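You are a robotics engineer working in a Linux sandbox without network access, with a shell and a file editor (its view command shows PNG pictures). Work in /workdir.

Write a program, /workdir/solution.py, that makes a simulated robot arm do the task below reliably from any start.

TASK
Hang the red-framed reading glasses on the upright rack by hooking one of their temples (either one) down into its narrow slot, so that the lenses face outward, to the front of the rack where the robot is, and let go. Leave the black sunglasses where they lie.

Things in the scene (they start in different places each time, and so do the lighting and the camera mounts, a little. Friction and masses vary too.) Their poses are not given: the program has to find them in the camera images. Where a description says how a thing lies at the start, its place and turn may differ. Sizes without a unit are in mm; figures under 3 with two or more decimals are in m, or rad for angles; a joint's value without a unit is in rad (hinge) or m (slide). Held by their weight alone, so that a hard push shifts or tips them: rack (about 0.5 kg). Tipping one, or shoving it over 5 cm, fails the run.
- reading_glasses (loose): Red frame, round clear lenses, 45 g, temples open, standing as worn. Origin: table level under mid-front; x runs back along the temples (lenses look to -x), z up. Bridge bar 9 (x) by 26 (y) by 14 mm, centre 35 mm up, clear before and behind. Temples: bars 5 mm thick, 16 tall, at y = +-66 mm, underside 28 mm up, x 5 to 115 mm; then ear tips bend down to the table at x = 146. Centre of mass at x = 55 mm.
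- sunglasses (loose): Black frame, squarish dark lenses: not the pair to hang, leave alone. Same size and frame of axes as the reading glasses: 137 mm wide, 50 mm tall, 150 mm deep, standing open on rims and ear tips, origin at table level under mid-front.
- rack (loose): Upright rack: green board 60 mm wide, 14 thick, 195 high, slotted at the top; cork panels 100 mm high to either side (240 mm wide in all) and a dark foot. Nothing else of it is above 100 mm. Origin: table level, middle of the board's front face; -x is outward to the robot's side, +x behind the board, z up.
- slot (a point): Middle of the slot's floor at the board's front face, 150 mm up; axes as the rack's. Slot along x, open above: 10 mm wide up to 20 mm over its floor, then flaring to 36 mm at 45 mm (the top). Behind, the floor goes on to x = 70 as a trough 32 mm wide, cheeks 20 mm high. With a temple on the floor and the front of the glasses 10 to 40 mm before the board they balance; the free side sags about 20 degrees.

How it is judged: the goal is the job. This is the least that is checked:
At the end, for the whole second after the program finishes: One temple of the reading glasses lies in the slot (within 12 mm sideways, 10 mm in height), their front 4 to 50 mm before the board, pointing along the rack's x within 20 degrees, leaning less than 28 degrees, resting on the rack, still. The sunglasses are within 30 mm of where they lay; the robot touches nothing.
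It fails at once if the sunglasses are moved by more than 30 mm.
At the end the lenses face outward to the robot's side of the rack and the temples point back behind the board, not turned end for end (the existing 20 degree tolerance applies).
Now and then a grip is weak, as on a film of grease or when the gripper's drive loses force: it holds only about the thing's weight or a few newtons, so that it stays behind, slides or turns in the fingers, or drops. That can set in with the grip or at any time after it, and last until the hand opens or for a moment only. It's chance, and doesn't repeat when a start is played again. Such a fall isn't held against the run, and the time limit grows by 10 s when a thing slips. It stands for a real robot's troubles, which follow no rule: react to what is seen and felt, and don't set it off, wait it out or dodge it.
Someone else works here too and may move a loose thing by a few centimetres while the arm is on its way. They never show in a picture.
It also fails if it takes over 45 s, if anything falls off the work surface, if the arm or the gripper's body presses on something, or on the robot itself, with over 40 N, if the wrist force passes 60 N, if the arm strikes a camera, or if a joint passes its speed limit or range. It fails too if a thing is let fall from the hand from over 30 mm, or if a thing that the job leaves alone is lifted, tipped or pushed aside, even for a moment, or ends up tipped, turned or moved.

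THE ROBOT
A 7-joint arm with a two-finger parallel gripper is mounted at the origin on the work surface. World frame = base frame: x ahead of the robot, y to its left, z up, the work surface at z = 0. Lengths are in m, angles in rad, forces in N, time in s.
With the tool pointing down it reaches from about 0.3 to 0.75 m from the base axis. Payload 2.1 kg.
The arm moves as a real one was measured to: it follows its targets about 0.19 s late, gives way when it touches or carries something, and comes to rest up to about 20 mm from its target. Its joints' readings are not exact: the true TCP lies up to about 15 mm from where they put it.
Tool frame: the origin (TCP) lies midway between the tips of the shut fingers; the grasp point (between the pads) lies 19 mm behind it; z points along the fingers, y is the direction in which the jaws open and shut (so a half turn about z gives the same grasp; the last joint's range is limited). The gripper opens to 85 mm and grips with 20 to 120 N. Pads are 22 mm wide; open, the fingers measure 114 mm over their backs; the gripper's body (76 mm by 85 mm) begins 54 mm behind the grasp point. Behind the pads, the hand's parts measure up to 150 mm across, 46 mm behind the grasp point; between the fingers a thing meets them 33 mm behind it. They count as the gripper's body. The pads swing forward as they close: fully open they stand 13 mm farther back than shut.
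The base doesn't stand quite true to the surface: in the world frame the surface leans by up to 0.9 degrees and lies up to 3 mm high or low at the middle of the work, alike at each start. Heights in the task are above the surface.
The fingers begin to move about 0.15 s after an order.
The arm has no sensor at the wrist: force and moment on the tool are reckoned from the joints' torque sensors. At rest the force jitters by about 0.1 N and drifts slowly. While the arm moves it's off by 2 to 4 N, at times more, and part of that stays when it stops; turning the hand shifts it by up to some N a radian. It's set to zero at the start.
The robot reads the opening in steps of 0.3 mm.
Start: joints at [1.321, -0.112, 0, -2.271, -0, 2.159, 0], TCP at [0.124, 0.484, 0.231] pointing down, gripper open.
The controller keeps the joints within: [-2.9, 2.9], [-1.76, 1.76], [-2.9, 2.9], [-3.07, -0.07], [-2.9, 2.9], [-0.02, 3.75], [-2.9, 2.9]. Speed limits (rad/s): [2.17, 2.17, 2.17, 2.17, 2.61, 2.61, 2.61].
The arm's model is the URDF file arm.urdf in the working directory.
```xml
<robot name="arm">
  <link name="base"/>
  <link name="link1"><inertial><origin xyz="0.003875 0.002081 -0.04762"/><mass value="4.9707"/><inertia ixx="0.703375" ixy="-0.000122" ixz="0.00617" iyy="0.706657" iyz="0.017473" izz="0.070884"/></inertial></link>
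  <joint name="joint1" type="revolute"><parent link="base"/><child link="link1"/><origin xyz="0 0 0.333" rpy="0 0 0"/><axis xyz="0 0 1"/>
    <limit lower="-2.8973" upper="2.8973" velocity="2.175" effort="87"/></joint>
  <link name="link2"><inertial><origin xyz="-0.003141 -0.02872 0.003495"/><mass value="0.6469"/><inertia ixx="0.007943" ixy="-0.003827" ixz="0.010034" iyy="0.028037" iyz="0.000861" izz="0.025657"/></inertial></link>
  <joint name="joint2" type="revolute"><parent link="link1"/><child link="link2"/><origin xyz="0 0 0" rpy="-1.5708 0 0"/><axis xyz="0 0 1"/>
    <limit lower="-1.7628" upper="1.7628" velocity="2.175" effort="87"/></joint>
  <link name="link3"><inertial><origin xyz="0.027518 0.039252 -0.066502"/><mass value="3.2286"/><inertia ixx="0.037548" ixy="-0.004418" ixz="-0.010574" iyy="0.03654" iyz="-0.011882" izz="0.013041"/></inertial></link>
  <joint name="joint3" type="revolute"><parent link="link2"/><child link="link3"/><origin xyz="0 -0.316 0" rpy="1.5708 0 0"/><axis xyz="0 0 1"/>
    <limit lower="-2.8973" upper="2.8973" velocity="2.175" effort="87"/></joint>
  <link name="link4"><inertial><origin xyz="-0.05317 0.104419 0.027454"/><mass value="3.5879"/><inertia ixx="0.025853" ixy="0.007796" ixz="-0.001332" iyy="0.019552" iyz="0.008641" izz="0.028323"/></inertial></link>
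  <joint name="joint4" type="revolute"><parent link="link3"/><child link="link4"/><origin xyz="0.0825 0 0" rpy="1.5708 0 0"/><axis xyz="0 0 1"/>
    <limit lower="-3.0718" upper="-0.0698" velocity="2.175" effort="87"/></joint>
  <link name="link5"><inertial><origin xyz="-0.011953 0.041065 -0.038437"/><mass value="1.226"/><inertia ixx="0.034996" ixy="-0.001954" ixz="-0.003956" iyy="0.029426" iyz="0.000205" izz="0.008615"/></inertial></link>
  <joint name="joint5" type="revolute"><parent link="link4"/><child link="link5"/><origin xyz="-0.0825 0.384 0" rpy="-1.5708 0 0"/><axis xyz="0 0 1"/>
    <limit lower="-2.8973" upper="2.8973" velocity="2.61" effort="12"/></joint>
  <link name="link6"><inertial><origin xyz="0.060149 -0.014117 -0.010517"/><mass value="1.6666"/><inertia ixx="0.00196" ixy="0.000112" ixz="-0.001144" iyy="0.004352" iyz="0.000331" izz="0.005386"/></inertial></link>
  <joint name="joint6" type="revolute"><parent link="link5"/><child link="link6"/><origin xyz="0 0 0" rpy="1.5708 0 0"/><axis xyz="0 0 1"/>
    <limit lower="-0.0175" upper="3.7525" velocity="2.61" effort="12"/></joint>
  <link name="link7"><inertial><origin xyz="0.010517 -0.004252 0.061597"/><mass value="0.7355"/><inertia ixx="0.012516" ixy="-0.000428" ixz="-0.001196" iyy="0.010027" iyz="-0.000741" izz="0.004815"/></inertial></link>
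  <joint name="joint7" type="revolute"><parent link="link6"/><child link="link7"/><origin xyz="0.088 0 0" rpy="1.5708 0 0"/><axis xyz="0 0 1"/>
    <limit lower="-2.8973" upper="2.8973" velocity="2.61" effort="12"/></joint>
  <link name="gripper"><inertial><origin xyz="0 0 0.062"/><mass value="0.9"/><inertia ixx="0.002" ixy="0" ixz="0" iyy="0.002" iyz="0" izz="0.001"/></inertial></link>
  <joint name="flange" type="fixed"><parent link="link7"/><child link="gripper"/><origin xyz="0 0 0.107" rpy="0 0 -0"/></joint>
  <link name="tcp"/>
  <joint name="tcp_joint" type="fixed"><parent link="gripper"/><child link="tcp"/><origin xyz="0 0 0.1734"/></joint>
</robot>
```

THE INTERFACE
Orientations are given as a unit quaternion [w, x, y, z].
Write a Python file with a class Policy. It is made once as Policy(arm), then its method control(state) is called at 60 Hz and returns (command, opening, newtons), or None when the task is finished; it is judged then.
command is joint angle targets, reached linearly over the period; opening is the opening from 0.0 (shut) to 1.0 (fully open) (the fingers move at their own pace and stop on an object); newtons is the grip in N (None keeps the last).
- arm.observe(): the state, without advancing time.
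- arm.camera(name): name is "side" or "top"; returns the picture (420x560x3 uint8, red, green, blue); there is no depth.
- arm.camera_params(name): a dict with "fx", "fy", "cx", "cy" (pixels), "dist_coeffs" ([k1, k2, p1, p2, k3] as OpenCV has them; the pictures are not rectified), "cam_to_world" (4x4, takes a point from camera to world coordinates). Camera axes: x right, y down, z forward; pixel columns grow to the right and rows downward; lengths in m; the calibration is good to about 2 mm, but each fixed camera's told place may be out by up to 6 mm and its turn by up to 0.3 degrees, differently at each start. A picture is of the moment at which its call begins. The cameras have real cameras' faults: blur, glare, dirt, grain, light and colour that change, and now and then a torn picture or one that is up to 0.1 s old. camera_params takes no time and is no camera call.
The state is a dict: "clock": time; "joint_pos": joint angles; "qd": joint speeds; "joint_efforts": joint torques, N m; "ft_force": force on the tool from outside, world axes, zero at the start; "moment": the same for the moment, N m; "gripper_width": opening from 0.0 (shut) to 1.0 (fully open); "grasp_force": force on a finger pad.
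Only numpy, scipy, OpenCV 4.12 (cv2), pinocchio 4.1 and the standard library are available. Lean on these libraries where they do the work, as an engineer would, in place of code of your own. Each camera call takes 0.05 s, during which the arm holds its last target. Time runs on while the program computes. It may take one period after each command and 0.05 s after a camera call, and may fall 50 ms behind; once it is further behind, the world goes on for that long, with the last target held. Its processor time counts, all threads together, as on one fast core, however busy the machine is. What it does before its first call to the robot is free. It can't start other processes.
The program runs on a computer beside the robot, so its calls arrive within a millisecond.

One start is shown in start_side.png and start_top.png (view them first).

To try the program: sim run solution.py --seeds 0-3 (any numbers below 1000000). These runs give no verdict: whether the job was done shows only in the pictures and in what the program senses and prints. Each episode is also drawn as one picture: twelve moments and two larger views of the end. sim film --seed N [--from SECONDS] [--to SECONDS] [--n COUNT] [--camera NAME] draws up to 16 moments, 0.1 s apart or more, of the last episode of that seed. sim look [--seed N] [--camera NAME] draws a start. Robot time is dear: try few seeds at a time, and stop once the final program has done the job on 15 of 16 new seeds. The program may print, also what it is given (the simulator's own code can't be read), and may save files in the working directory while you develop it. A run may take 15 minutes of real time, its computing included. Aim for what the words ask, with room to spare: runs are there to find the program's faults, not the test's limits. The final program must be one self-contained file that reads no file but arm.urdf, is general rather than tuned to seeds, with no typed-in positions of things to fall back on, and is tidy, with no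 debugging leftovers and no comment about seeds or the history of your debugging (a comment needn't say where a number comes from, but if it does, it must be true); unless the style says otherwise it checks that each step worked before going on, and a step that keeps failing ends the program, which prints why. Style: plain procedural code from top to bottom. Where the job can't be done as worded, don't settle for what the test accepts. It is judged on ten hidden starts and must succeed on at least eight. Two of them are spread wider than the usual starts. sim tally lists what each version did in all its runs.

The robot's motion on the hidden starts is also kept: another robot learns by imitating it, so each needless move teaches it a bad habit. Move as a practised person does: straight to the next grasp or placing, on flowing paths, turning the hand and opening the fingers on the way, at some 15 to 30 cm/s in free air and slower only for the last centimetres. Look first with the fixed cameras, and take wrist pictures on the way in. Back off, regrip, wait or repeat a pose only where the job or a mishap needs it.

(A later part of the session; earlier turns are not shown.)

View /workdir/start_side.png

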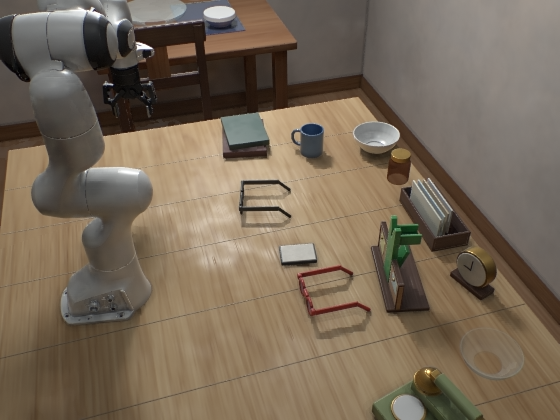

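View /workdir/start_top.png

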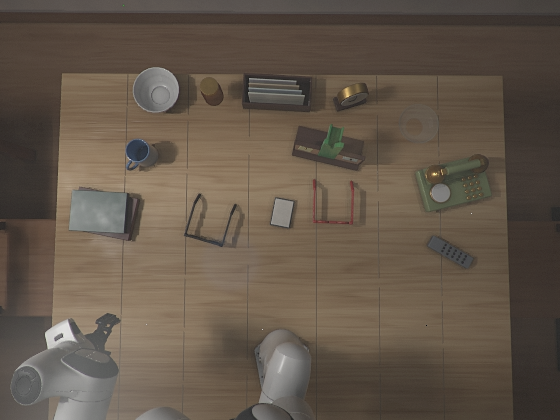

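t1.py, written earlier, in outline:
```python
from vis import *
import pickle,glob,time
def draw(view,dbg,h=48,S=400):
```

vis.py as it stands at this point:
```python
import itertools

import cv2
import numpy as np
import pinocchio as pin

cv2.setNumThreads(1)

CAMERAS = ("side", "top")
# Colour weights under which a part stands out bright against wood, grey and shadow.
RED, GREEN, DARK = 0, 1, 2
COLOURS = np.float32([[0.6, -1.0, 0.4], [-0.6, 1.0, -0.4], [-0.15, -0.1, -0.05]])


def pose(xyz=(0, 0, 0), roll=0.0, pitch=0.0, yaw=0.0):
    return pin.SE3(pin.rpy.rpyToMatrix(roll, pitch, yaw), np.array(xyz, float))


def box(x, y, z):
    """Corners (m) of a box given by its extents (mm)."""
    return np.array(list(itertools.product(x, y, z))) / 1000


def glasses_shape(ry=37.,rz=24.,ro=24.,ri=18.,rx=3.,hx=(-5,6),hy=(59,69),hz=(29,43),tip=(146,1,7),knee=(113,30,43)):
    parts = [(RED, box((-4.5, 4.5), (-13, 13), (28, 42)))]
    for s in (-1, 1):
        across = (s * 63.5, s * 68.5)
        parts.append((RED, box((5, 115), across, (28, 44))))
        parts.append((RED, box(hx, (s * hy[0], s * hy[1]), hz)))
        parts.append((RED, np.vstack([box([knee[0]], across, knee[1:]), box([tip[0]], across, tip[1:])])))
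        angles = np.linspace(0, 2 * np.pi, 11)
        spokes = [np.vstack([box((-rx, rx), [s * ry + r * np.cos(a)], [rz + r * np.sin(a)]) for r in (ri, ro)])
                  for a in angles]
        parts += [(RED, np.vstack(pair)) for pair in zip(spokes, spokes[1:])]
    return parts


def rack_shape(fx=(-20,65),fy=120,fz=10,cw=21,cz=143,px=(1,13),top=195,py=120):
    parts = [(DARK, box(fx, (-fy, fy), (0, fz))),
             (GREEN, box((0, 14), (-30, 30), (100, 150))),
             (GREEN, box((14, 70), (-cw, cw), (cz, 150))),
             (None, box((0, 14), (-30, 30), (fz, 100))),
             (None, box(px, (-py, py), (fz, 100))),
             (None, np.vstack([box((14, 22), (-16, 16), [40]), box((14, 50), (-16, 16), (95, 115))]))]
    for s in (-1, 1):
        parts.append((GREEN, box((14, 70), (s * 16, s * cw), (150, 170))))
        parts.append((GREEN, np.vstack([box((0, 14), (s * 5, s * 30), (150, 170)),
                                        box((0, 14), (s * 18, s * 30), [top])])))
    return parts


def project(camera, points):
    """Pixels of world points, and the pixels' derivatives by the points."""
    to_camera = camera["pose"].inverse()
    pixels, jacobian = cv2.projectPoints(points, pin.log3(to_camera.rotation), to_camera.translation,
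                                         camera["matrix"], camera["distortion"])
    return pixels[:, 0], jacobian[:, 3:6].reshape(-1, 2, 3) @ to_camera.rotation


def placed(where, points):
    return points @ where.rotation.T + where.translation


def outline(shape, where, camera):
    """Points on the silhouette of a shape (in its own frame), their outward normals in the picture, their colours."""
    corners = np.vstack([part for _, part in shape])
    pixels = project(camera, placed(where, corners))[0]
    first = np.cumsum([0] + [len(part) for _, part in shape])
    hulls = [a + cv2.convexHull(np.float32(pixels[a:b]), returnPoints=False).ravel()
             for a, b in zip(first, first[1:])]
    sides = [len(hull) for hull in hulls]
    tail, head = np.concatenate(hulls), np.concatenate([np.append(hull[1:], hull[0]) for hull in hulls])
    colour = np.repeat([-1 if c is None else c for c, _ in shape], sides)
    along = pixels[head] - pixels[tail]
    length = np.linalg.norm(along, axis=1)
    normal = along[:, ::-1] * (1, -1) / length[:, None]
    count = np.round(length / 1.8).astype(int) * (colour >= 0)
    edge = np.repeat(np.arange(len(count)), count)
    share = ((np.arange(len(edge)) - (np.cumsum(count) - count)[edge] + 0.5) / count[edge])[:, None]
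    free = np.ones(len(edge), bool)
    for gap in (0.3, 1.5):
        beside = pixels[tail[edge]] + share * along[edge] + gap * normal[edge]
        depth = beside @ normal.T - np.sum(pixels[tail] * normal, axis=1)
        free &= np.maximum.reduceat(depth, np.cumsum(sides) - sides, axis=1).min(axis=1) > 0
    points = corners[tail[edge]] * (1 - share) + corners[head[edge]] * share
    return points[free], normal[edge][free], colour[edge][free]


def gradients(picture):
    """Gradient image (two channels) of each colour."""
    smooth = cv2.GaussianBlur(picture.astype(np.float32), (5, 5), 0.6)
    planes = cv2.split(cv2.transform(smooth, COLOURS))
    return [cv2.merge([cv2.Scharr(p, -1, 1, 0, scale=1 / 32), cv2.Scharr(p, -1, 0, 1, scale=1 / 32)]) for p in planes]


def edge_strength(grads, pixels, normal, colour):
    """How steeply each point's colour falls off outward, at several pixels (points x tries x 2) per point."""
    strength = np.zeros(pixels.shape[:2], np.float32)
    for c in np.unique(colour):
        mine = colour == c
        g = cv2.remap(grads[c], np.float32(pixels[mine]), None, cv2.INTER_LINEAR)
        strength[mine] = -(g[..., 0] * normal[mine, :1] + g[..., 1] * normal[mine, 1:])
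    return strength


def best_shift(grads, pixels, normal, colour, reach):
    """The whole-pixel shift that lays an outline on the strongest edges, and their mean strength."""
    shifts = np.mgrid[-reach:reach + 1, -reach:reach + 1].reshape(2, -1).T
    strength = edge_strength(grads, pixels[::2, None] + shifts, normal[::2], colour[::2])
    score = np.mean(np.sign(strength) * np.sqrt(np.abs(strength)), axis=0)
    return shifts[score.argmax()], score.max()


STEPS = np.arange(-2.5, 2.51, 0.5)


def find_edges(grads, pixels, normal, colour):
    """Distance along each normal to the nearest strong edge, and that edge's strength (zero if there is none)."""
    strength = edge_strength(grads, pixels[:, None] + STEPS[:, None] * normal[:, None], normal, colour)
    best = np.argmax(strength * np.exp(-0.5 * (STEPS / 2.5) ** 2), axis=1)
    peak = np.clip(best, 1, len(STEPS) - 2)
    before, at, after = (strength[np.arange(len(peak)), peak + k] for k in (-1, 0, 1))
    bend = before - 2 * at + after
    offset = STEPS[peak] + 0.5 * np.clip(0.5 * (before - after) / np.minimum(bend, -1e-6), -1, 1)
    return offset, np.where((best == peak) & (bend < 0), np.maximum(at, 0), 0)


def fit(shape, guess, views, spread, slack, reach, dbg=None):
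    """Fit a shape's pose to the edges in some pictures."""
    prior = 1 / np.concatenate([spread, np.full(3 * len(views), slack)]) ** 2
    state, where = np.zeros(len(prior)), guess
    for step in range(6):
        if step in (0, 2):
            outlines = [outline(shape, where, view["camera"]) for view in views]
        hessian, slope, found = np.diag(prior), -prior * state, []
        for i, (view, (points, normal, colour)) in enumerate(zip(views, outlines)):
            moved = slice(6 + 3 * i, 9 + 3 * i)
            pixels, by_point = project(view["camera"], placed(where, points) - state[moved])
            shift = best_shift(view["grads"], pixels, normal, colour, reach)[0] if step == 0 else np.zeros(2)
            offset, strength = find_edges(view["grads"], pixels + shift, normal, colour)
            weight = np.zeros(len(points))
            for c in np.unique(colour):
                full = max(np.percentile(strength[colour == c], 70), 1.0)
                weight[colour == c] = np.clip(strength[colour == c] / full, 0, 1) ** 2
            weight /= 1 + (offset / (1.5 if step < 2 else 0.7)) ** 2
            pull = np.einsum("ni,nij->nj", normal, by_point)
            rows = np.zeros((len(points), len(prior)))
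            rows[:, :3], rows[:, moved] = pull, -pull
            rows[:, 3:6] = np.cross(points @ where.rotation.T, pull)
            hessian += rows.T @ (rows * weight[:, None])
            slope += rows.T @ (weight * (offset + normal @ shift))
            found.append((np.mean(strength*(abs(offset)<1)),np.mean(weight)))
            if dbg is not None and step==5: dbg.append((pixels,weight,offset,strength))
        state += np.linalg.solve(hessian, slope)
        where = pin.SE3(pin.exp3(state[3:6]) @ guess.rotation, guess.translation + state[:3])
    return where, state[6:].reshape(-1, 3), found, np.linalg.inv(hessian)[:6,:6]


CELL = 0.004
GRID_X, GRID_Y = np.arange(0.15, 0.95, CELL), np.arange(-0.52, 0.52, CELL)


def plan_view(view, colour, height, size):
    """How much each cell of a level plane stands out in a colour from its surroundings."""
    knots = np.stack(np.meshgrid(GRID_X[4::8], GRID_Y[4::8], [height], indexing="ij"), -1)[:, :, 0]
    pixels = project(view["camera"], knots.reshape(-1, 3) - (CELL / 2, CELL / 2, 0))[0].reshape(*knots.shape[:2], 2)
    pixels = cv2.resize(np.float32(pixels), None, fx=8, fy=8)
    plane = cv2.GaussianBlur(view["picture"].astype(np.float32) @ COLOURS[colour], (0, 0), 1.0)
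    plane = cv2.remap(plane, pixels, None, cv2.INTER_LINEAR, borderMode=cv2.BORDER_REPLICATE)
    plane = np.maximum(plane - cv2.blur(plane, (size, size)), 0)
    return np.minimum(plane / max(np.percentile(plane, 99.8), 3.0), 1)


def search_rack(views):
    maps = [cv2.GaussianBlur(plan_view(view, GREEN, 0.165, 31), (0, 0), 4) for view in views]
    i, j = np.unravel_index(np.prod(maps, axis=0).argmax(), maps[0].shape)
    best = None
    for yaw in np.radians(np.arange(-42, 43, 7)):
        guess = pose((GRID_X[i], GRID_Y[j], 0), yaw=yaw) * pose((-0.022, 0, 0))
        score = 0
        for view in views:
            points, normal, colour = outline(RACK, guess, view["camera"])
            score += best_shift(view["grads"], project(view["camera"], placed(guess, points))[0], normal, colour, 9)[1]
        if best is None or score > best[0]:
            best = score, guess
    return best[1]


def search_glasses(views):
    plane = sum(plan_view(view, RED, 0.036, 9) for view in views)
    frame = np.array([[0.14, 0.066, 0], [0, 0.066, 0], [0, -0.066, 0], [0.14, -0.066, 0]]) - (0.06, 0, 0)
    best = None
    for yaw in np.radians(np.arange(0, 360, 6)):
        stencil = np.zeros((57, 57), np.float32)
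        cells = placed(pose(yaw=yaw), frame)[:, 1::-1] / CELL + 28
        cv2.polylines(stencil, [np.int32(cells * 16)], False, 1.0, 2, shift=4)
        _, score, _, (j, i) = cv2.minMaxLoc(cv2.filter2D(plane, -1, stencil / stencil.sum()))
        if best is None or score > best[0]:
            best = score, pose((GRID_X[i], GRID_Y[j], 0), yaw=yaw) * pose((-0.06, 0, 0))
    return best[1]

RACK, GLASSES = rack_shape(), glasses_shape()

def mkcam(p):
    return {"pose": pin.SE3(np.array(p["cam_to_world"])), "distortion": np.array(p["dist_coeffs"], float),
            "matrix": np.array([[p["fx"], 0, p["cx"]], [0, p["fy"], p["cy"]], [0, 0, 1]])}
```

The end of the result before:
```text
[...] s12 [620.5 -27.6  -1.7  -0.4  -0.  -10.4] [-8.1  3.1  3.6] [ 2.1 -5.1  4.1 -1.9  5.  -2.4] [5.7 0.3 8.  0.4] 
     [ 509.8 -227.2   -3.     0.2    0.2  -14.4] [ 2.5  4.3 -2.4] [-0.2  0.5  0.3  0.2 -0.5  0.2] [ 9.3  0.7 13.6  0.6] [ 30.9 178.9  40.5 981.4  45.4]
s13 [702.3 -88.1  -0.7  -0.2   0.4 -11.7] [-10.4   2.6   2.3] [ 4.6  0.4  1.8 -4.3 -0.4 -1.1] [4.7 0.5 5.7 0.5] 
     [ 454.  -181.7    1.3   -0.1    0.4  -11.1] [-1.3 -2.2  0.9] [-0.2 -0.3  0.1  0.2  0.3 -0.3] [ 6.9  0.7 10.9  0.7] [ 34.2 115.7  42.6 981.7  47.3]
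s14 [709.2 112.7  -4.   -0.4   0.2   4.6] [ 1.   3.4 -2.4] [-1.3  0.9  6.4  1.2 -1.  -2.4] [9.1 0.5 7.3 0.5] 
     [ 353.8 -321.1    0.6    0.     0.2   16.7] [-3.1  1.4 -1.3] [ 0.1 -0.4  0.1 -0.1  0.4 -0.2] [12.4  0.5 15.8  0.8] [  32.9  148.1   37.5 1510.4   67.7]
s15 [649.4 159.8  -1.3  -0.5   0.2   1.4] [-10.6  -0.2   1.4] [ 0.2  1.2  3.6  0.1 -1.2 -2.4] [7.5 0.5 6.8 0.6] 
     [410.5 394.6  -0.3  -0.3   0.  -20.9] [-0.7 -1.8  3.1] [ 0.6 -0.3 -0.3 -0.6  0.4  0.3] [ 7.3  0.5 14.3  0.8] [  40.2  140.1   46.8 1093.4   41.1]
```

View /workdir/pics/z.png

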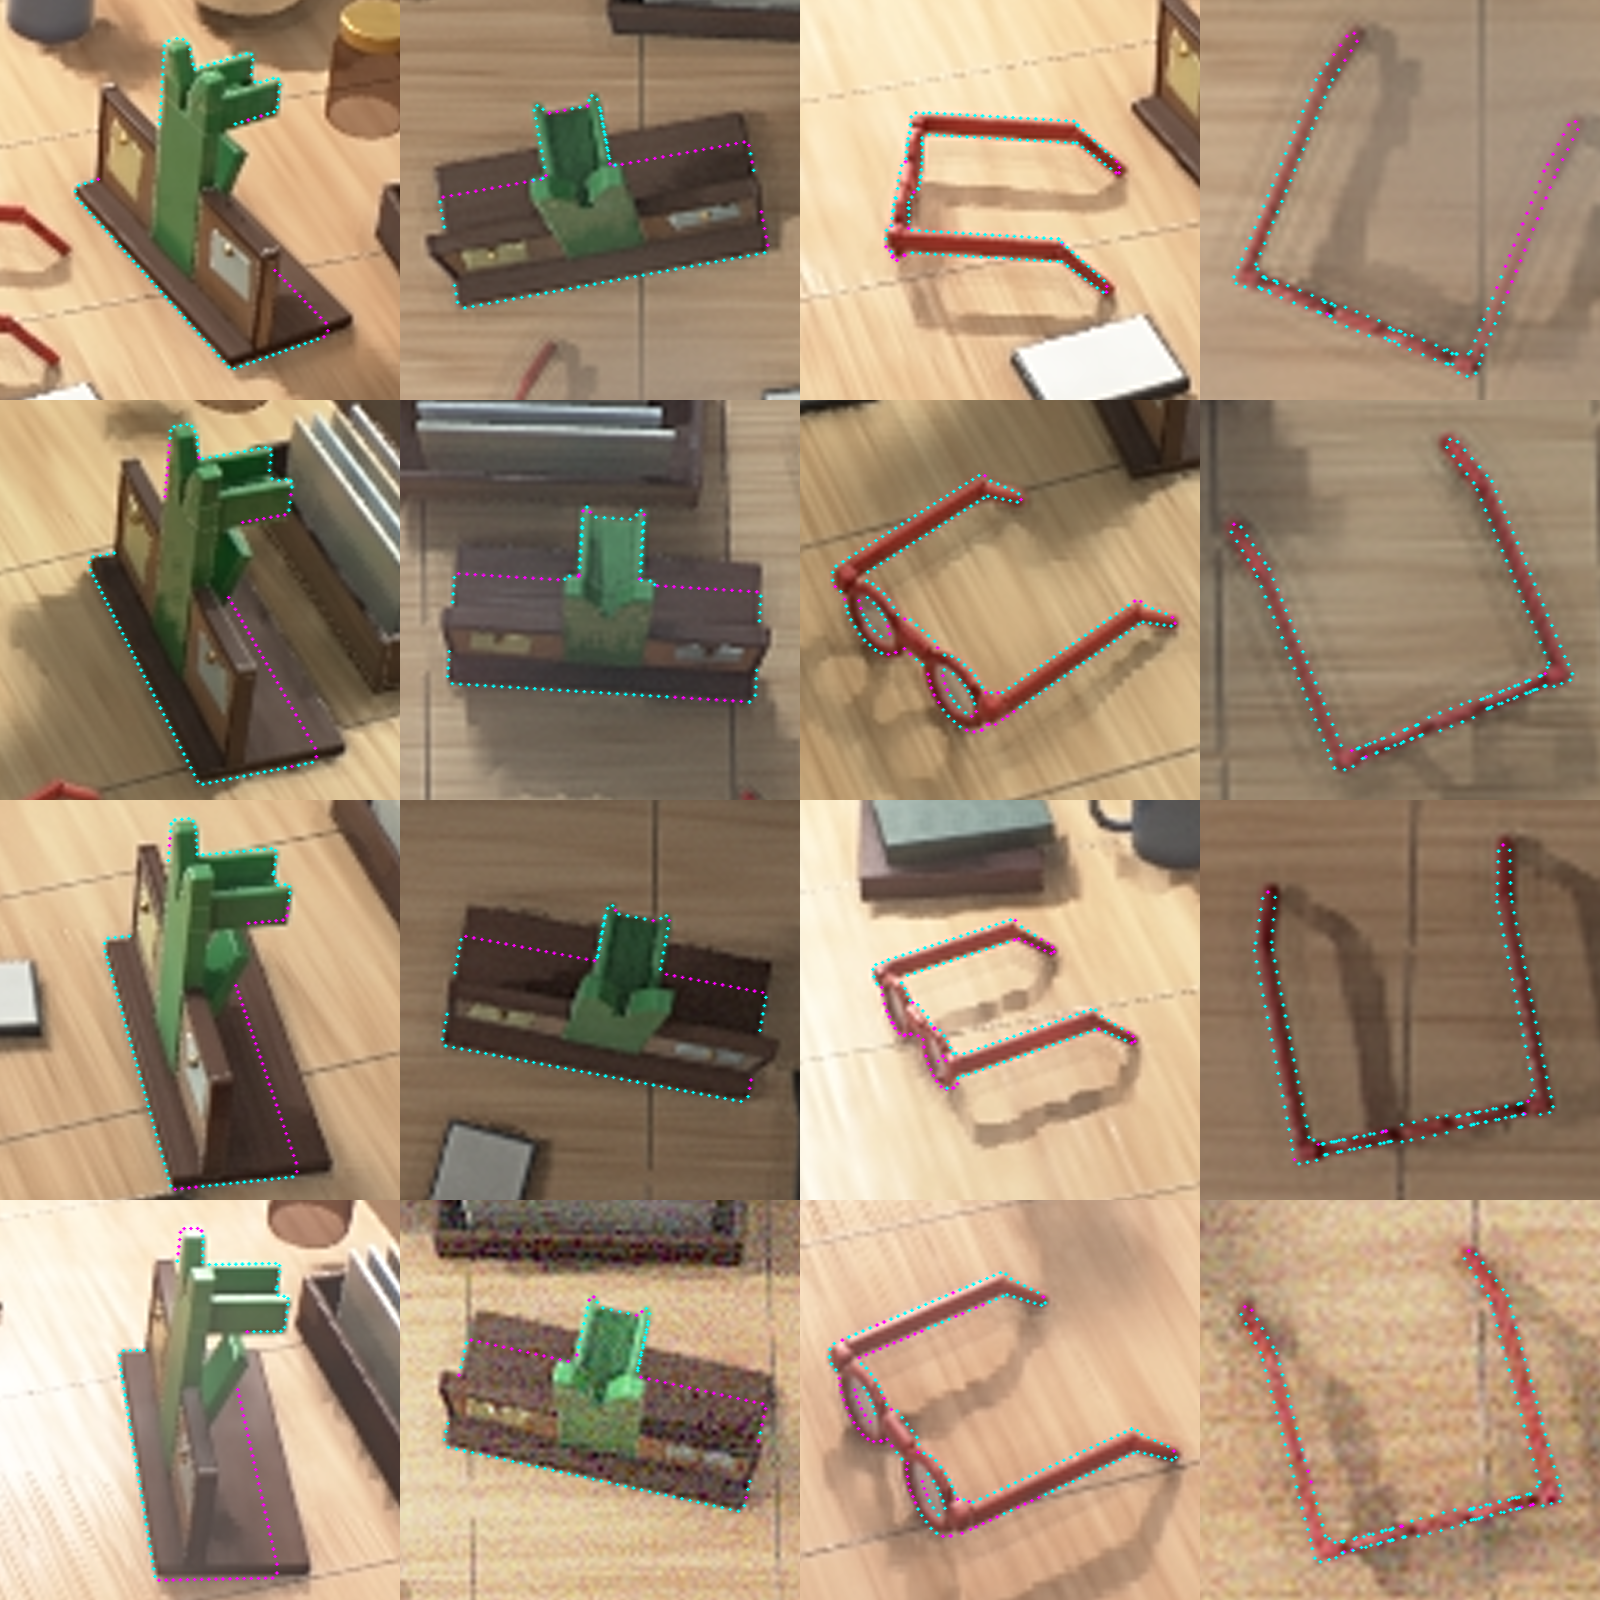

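```bash
cd /workdir; cat > t2.py <<'E'
from vis import *
from t1 import pr
import pickle
res=pickle.load(open('fits.pkl','rb'))
S=[]
for d,cams,r,g in res:
    vs=[]
    for n,c in zip(CAMERAS,cams):
        cam=mkcam(d['p'][n]);cam['pose']=pin.SE3(c);vs.append(dict(camera=cam,grads=gradients(np.mean(d['im'][n],0))))
    S.append([vs,pin.SE3(r),pin.SE3(g)])
def score(shape,k):
    t=0
    for s in S:
        for v in s[0]:
            p,n,c=outline(shape,s[k],v['camera']); px=project(v['camera'],placed(s[k],p))[0]
            e=edge_strength(v['grads'],px[:,None],n,c)[:,0]
            t+=np.mean(np.sign(e)*np.sqrt(abs(e)))
    return t/32
def opt(f,P,k):
    for rnd in range(2):
        for s in S: s[k]=fit(f(**P),s[k],s[0],[.03,.03,.005,.01,.01,.2],.001,1)[0]
        for key in P:
            for i in range(np.size(P[key])):
                def w(dv):
                    Q=dict(P); a=np.array(P[key],float).ravel(); a[i]+=dv; Q[key]=tuple(a) if len(a)>1 else a[0]; return Q
                ds=[-3,-1.5,0,1.5,3] if rnd==0 else [-1,0,1]
                sc=[score(f(**w(x)),k) for x in ds]; P=w(ds[int(np.argmax(sc))])
        print({a:np.round(b,1).tolist() for a,b in P.items()},max(sc))
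opt(rack_shape,dict(fx=(-20,84),fy=120,fz=10,cw=21,cz=143,top=195),1)
opt(glasses_shape,dict(ry=36.,rz=24.,ro=24.,ri=18.,rx=3.5,hx=(-5,6),hy=(59,69),hz=(29,43),tip=(146,1,7),knee=(113,30,43)),2)
E
OMP_NUM_THREADS=1 python3 t2.py
```

```text
{'fx': [-21.5, 87.0], 'fy': 120.0, 'fz': 11.5, 'cw': 22.5, 'cz': 141.5, 'top': 193.5} 2.6520596
{'fx': [-21.5, 87.0], 'fy': 120.0, 'fz': 10.5, 'cw': 21.5, 'cz': 141.5, 'top': 193.5} 2.6882608
{'ry': 33.0, 'rz': 25.5, 'ro': 24.0, 'ri': 15.0, 'rx': 3.5, 'hx': [-5.0, 4.5], 'hy': [56.0, 67.5], 'hz': [29.0, 43.0], 'tip': [147.5, -2.0, 8.5], 'knee': [111.5, 28.5, 44.5]} 3.2030876
{'ry': 33.0, 'rz': 26.5, 'ro': 24.0, 'ri': 16.0, 'rx': 4.5, 'hx': [-5.0, 4.5], 'hy': [55.0, 67.5], 'hz': [29.0, 43.0], 'tip': [148.5, -1.0, 8.5], 'knee': [111.5, 27.5, 44.5]} 3.213604
```

```bash
cd /workdir; python3 - <<'E'
s=open('vis.py').read()
s=s.replace("ry=37.,rz=24.,ro=24.,ri=18.,rx=3.,hx=(-5,6),hy=(59,69),hz=(29,43),tip=(146,1,7),knee=(113,30,43)","ry=34.,rz=25.,ro=24.,ri=17.,rx=4.,hx=(-5,5),hy=(56,68),hz=(29,43),tip=(148,0,8),knee=(112,28,44)")
s=s.replace("fx=(-20,65),fy=120,fz=10,cw=21,cz=143","fx=(-21,87),fy=120,fz=10,cw=21.5,cz=142")
s=s.replace("""    best = None
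    for yaw in np.radians(np.arange(0, 360, 6)):""","""    mass = cv2.blur(np.maximum(plane - 0.6, 0), (41, 41))
    top, left = np.maximum(np.array(np.unravel_index(mass.argmax(), mass.shape)) - 45, 0)
    plane = plane[top:top + 90, left:left + 90]
    best = None
    for yaw in np.radians(np.arange(0, 360, 6)):""")
s=s.replace("cv2.filter2D(plane, -1, stencil / stencil.sum())","cv2.matchTemplate(plane, stencil / stencil.sum(), cv2.TM_CCORR)").replace("""score, pose((GRID_X[i], GRID_Y[j], 0), yaw=yaw) * pose((-0.06""","""score, pose((GRID_X[top + i + 28], GRID_Y[left + j + 28], 0), yaw=yaw) * pose((-0.06""")
open('vis.py','w').write(s)
E
OMP_NUM_THREADS=1 python3 t1.py | tail -8
cat > exp_tail.py <<'E'
import pickle,time,os
MODEL=pin.buildModelFromUrdf("arm.urdf");DATA=MODEL.createData();TCP=MODEL.getFrameId("tcp")
def fk(q):
    pin.framesForwardKinematics(MODEL,DATA,q);return DATA.oMf[TCP].copy()
def ik(T,q):
    for _ in range(3):
        c=fk(q);e=np.r_[T.translation-c.translation,pin.log3(T.rotation@c.rotation.T)]
        J=pin.computeFrameJacobian(MODEL,DATA,q,TCP,pin.LOCAL_WORLD_ALIGNED)
        P=J.T@np.linalg.inv(J@J.T+1e-5*np.eye(6)); n=np.zeros(7);n[2]=-0.05*q[2]
        q=q+P@e+(np.eye(7)-P@J)@n
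    return q
DOWN=pin.SE3(np.array([[0,1,0],[1,0,0],[0,0,-1.]]),np.zeros(3))
class Policy:
    def __init__(s,arm):
        s.arm=arm;s.g=s.run();s.log=[];s.pics=[];s.open=1.;s.bias=np.zeros(7);s.ki=0;s.hist=[]
    def control(s,st):
        s.st=st
        try: next(s.g)
        except StopIteration:
            pickle.dump(dict(log=s.log,pics=s.pics,cams=[c['pose'].homogeneous for c in s.cams],p=s.p,r=s.r.homogeneous,g=s.gl.homogeneous),open(f'data/e_{int(s.r.translation[0]*1e3)}.pkl','wb'));return None
        s.hist.append((st['clock'],s.q.copy()))
        old=s.hist[max(0,len(s.hist)-12)][1]
        s.bias+=s.ki*(old-st['joint_pos'])/60
        s.log.append((st,s.q.copy(),s.q+s.bias))
        return s.q+s.bias,s.open,40
    def look(s,tag):
        st=s.arm.observe();im=[s.arm.camera(n) for n in CAMERAS];s.pics.append((tag,st,im))
        return [dict(camera=c,picture=i,grads=gradients(i)) for c,i in zip(s.cams,im)]
    def move(s,T,dur,via=None):
        A=fk(s.q);n=int(dur*60);w=pin.log3(T.rotation@A.rotation.T)
        for k in range(1,n+1):
            u=k/n;u=u**3*(10-15*u+6*u*u)
            m=(A.translation+T.translation)/2 if via is None else via
            p=(1-u)**2*A.translation+2*u*(1-u)*m+u*u*T.translation
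            s.q=ik(pin.SE3(pin.exp3(w*u)@A.rotation,p),s.q);yield
    def wait(s,d):
        for _ in range(int(d*60)): yield
    def run(s):
        s.q=s.st['joint_pos'].copy();s.p={n:s.arm.camera_params(n) for n in CAMERAS};s.cams=[mkcam(s.p[n]) for n in CAMERAS]
        v=s.look('start');t=s.arm.observe()['clock']
        s.r,sh,q,_=fit(RACK,search_rack(v),v,[.03,.03,.005,.01,.01,.2],.005,9)
        for c,x in zip(s.cams,sh): c['pose'].translation+=x
        s.gl=fit(GLASSES,search_glasses(v),v,[.03,.03,.005,.01,.01,.2],.002,5)[0]
        print('search',t,s.arm.observe()['clock'])
        G=pose((0,0,.018))*DOWN
        s.open=.6
        yield from s.move(s.gl*pose((0,0,.06))*G,2.5)
        yield from s.wait(.8);s.look('hover0');s.ki=3
        yield from s.wait(1);v=s.look('hover')
        s.gl=fit(GLASSES,s.gl,v,[.03,.03,.002,.005,.005,.2],.001,14)[0]
        yield from s.move(s.gl*G,1.);yield from s.wait(.5);s.look('down')
        s.open=0;yield from s.wait(1);s.look('shut');print(s.st['gripper_width']*85,s.st['grasp_force'])
        H=s.r*pose((-.025,0,.21))*pose(roll=-.2)*pose((0,.066,-.028))
        via=fk(s.q).translation.copy();via[2]=.36
        yield from s.move(H*G,2.5,via);yield from s.wait(.8);v=s.look('rack')
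        r=fit(RACK,s.r,v,[.03,.03,.001,.003,.003,.2],.001,14)[0]
        h=fk(s.st['joint_pos'])
        g,_,q,_=fit(GLASSES,h*G.inverse(),v,[.02,.02,.02,.1,.1,.1],.001,10)
        print(q,(g.translation-(h*G.inverse()).translation)*1e3,r.translation-s.r.translation)
        G=g.inverse()*h
        H=r*pose((-.025,0,.152))*pose(roll=-.2)*pose((0,.066,-.028))
        yield from s.move(pose((0,0,.05))*H*G,.6);yield from s.wait(.5);s.look('rack2')
        yield from s.move(H*G,1.2);yield from s.wait(.5);s.look('in')
        s.open=.5;yield from s.wait(1);s.look('rel')
        yield from s.move(H*G*pose((0,0,-.08)),1);yield from s.wait(.5);s.look('end')
E
cat vis.py exp_tail.py > exp.py; sim run exp.py --seeds 0-2; ls pics data
```

```text
s12 [620.8 -27.7  -1.2  -0.5  -0.1 -11.4] [-7.8  3.   2.6] [ 3.  -5.   4.6 -2.8  4.9 -3.4] [5.6 0.4 8.1 0.6] 
     [ 510.  -226.7   -3.4    0.2    0.   -14.6] [ 2.7  4.8 -2.6] [-1.1  0.4  0.2  1.1 -0.4  0.4] [ 9.5  0.7 13.7  0.7] [ 33.  182.9  50.3 389.3  38.3]
s13 [702.8 -89.2   1.1  -0.3  -0.1 -11.7] [-9.8  1.5  2.3] [ 4.5  1.   2.5 -4.2 -1.  -3.6] [5.7 0.6 5.7 0.6] 
     [ 454.1 -181.2    1.3   -0.1    0.1  -11.2] [-1.2 -1.7  0.8] [-0.2 -0.8  0.1  0.2  0.8 -0.3] [ 7.1  0.7 10.7  0.7] [ 20.1 151.6  38.1 389.6  40.7]
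s14 [710.4 113.8  -4.4  -0.4   0.    4.4] [ 2.2  4.5 -2.6] [-1.2  0.2  7.2  1.1 -0.3 -2.8] [9.6 0.6 8.2 0.7] 
     [ 353.8 -320.6   -0.2    0.1    0.1   16.7] [ 0.8  1.9 -1.3] [ 0.3 -0.2  0.3 -0.3  0.2 -0.2] [13.5  0.6 15.9  0.8] [ 39.5 159.5  37.7 370.4  48.7]
s15 [650.5 159.9  -0.9  -0.5  -0.1   1.4] [-9.5 -0.1  1.4] [ 0.3  1.   4.5 -0.1 -1.  -3.5] [9.7 0.6 7.3 0.7] 
     [410.6 394.5   0.3  -0.3   0.4 -20.8] [-0.6 -2.   3.2] [ 0.2 -0.5 -0.5 -0.2  0.5  0.5] [ 7.5  0.5 14.3  0.8] [ 21.7 105.6  42.5 349.3  37.8]
seed 0: ran (17.87 s, 0.17 s of it while the program computed)
  peaks (forces smoothed over 0.04 s; joint_speed as a share of its limit): {'wrist_N': 1.73, 'joint_speed': 0.4}
  printed:
    search 0.1 0.2667
    8.121779859484779 40.93084931373596
    [(np.float32(7.7740335), np.float64(0.4376209130733505)), (np.float32(7.648919), np.float64(0.38707823156410864))] [-7.65758298  2.80292287 -0.56205641] [-9.34335818e-05  2.15802365e-04 -3.67672478e-05]
seed 1: ran (17.87 s, 0.17 s of it while the program computed)
  peaks (forces smoothed over 0.04 s; joint_speed as a share of its limit): {'wrist_N': 2.32, 'joint_speed': 0.84}
  printed:
    search 0.1 0.2167
    8.121779859484779 39.28891897201538
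    [(np.float32(7.654029), np.float64(0.4924622172168789)), (np.float32(7.977803), np.float64(0.3783842336623406))] [-10.9060132    2.12366441   1.19838693] [ 0.00024042 -0.00029543 -0.00013218]
seed 2: ran (17.95 s, 0.25 s of it while the program computed)
  peaks (forces smoothed over 0.04 s; joint_speed as a share of its limit): {'wrist_N': 1.69, 'joint_speed': 0.33}; upsets: ['rack was moved 19 mm at 10.0 s']
  printed:
    search 0.2083 0.35
    8.121779859484779 40.56385517120361
    [(np.float32(7.8541784), np.float64(0.47041784383550794)), (np.float32(4.9834766), np.float64(0.2993755468870481))] [-1.99232902  3.80474724  1.61114041] [ 0.01670677 -0.00857156 -0.00015027]
seed 0 drawn, picture: /workdir/pics/film_19_0.png
seed 1 drawn, picture: /workdir/pics/film_19_1.png
seed 2 drawn, picture: /workdir/pics/film_19_2.png
3 run
data:
e_616.pkl
e_680.pkl
e_712.pkl
s00_1086_764.pkl
s01_1087_765.pkl
s02_1725_788.pkl
s03_1728_791.pkl
s04_1729_791.pkl
s05_1726_792.pkl
s06_2908_803.pkl
s07_2947_807.pkl
s08_2944_808.pkl
s09_2950_809.pkl
s10_3846_818.pkl
s11_4160_821.pkl
s12_4163_822.pkl
s13_4167_824.pkl
s14_5190_832.pkl
s15_5376_834.pkl

pics:
film_19_0.png
film_19_1.png
film_19_2.png
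look_1.png
look_2.png
look_3.png
m.png
m_side.png
m_top.png
z.png
```

View /workdir/pics/film_19_0.png

```bash
cd /workdir; cat > v1.py <<'E'
from exp import *
import glob,sys
rows=[]
for f in sorted(glob.glob('data/e_*.pkl')):
    d=pickle.load(open(f,'rb'))
    for ci in (0,1):
        cam=mkcam(d['p'][CAMERAS[ci]]);cam['pose']=pin.SE3(d['cams'][ci]);row=[]
        for tag,st,im in d['pics']:
            if tag not in('start','hover','down','rack2','in','end'):continue
            T=fk(st['joint_pos']);c=project(cam,T.translation[None])[0][0];S=290;fz=S/110
            M=np.float32([[fz,0,S/2-fz*c[0]],[0,fz,S/2-fz*(c[1]-10)]])
            o=cv2.warpAffine(im[ci][...,::-1].copy(),M,(S,S),flags=cv2.INTER_CUBIC);cv2.circle(o,(S//2,int(S/2+10*fz)),2,(255,255,0),-1);row.append(o)
        rows.append(np.hstack(row))
cv2.imwrite('pics/z.png',np.vstack(rows))
E
python3 v1.py; python3 -c "import matplotlib" 
```

View /workdir/pics/z.png

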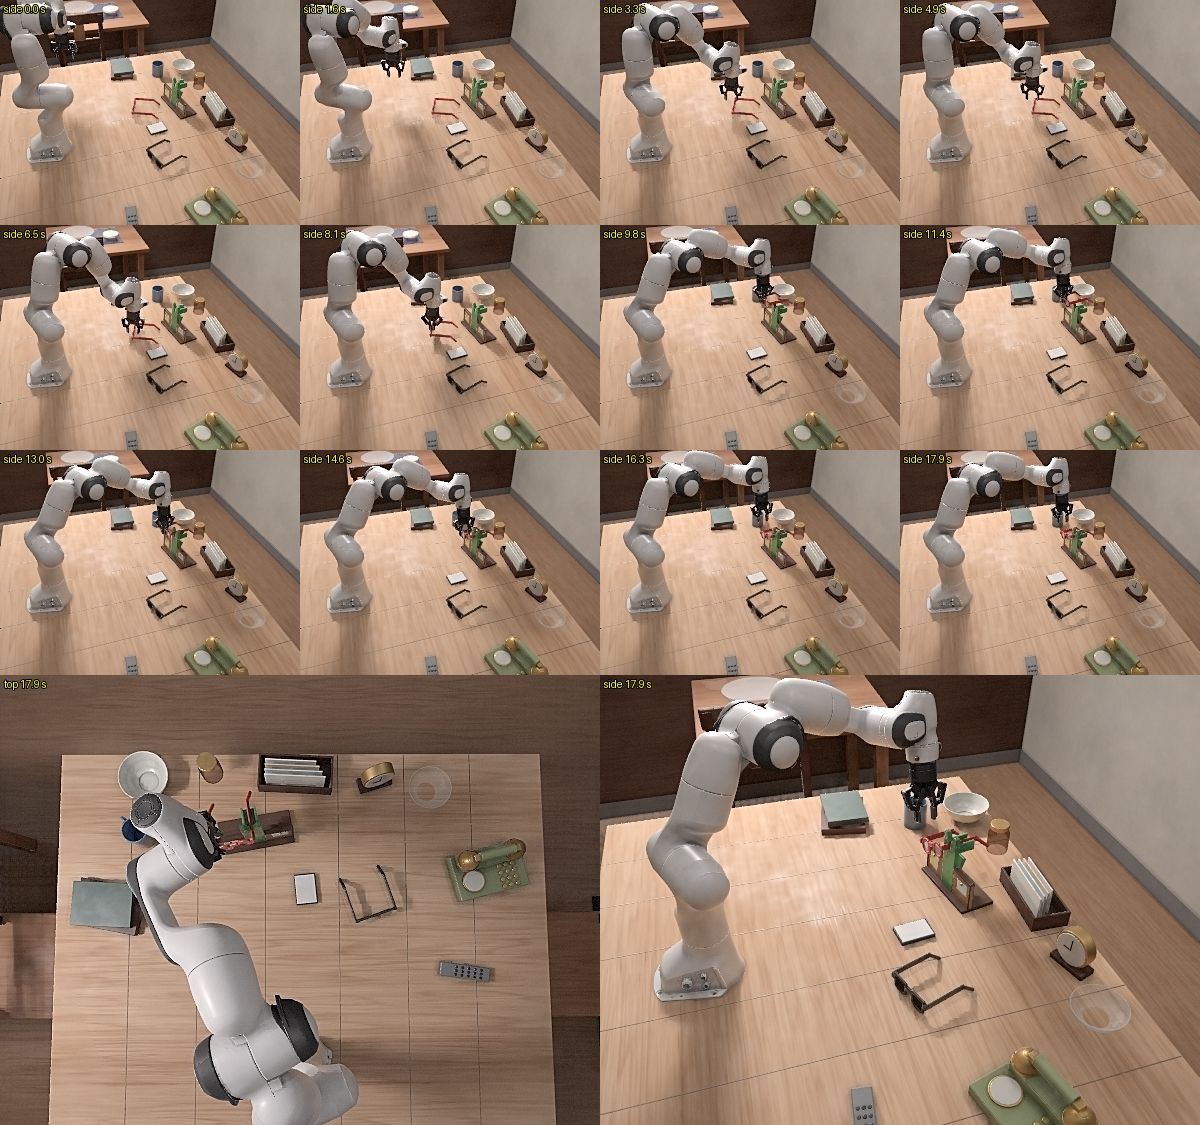

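```text
Traceback (most recent call last):
  File "<string>", line 1, in <module>
    import matplotlib
ModuleNotFoundError: No module named 'matplotlib'
```

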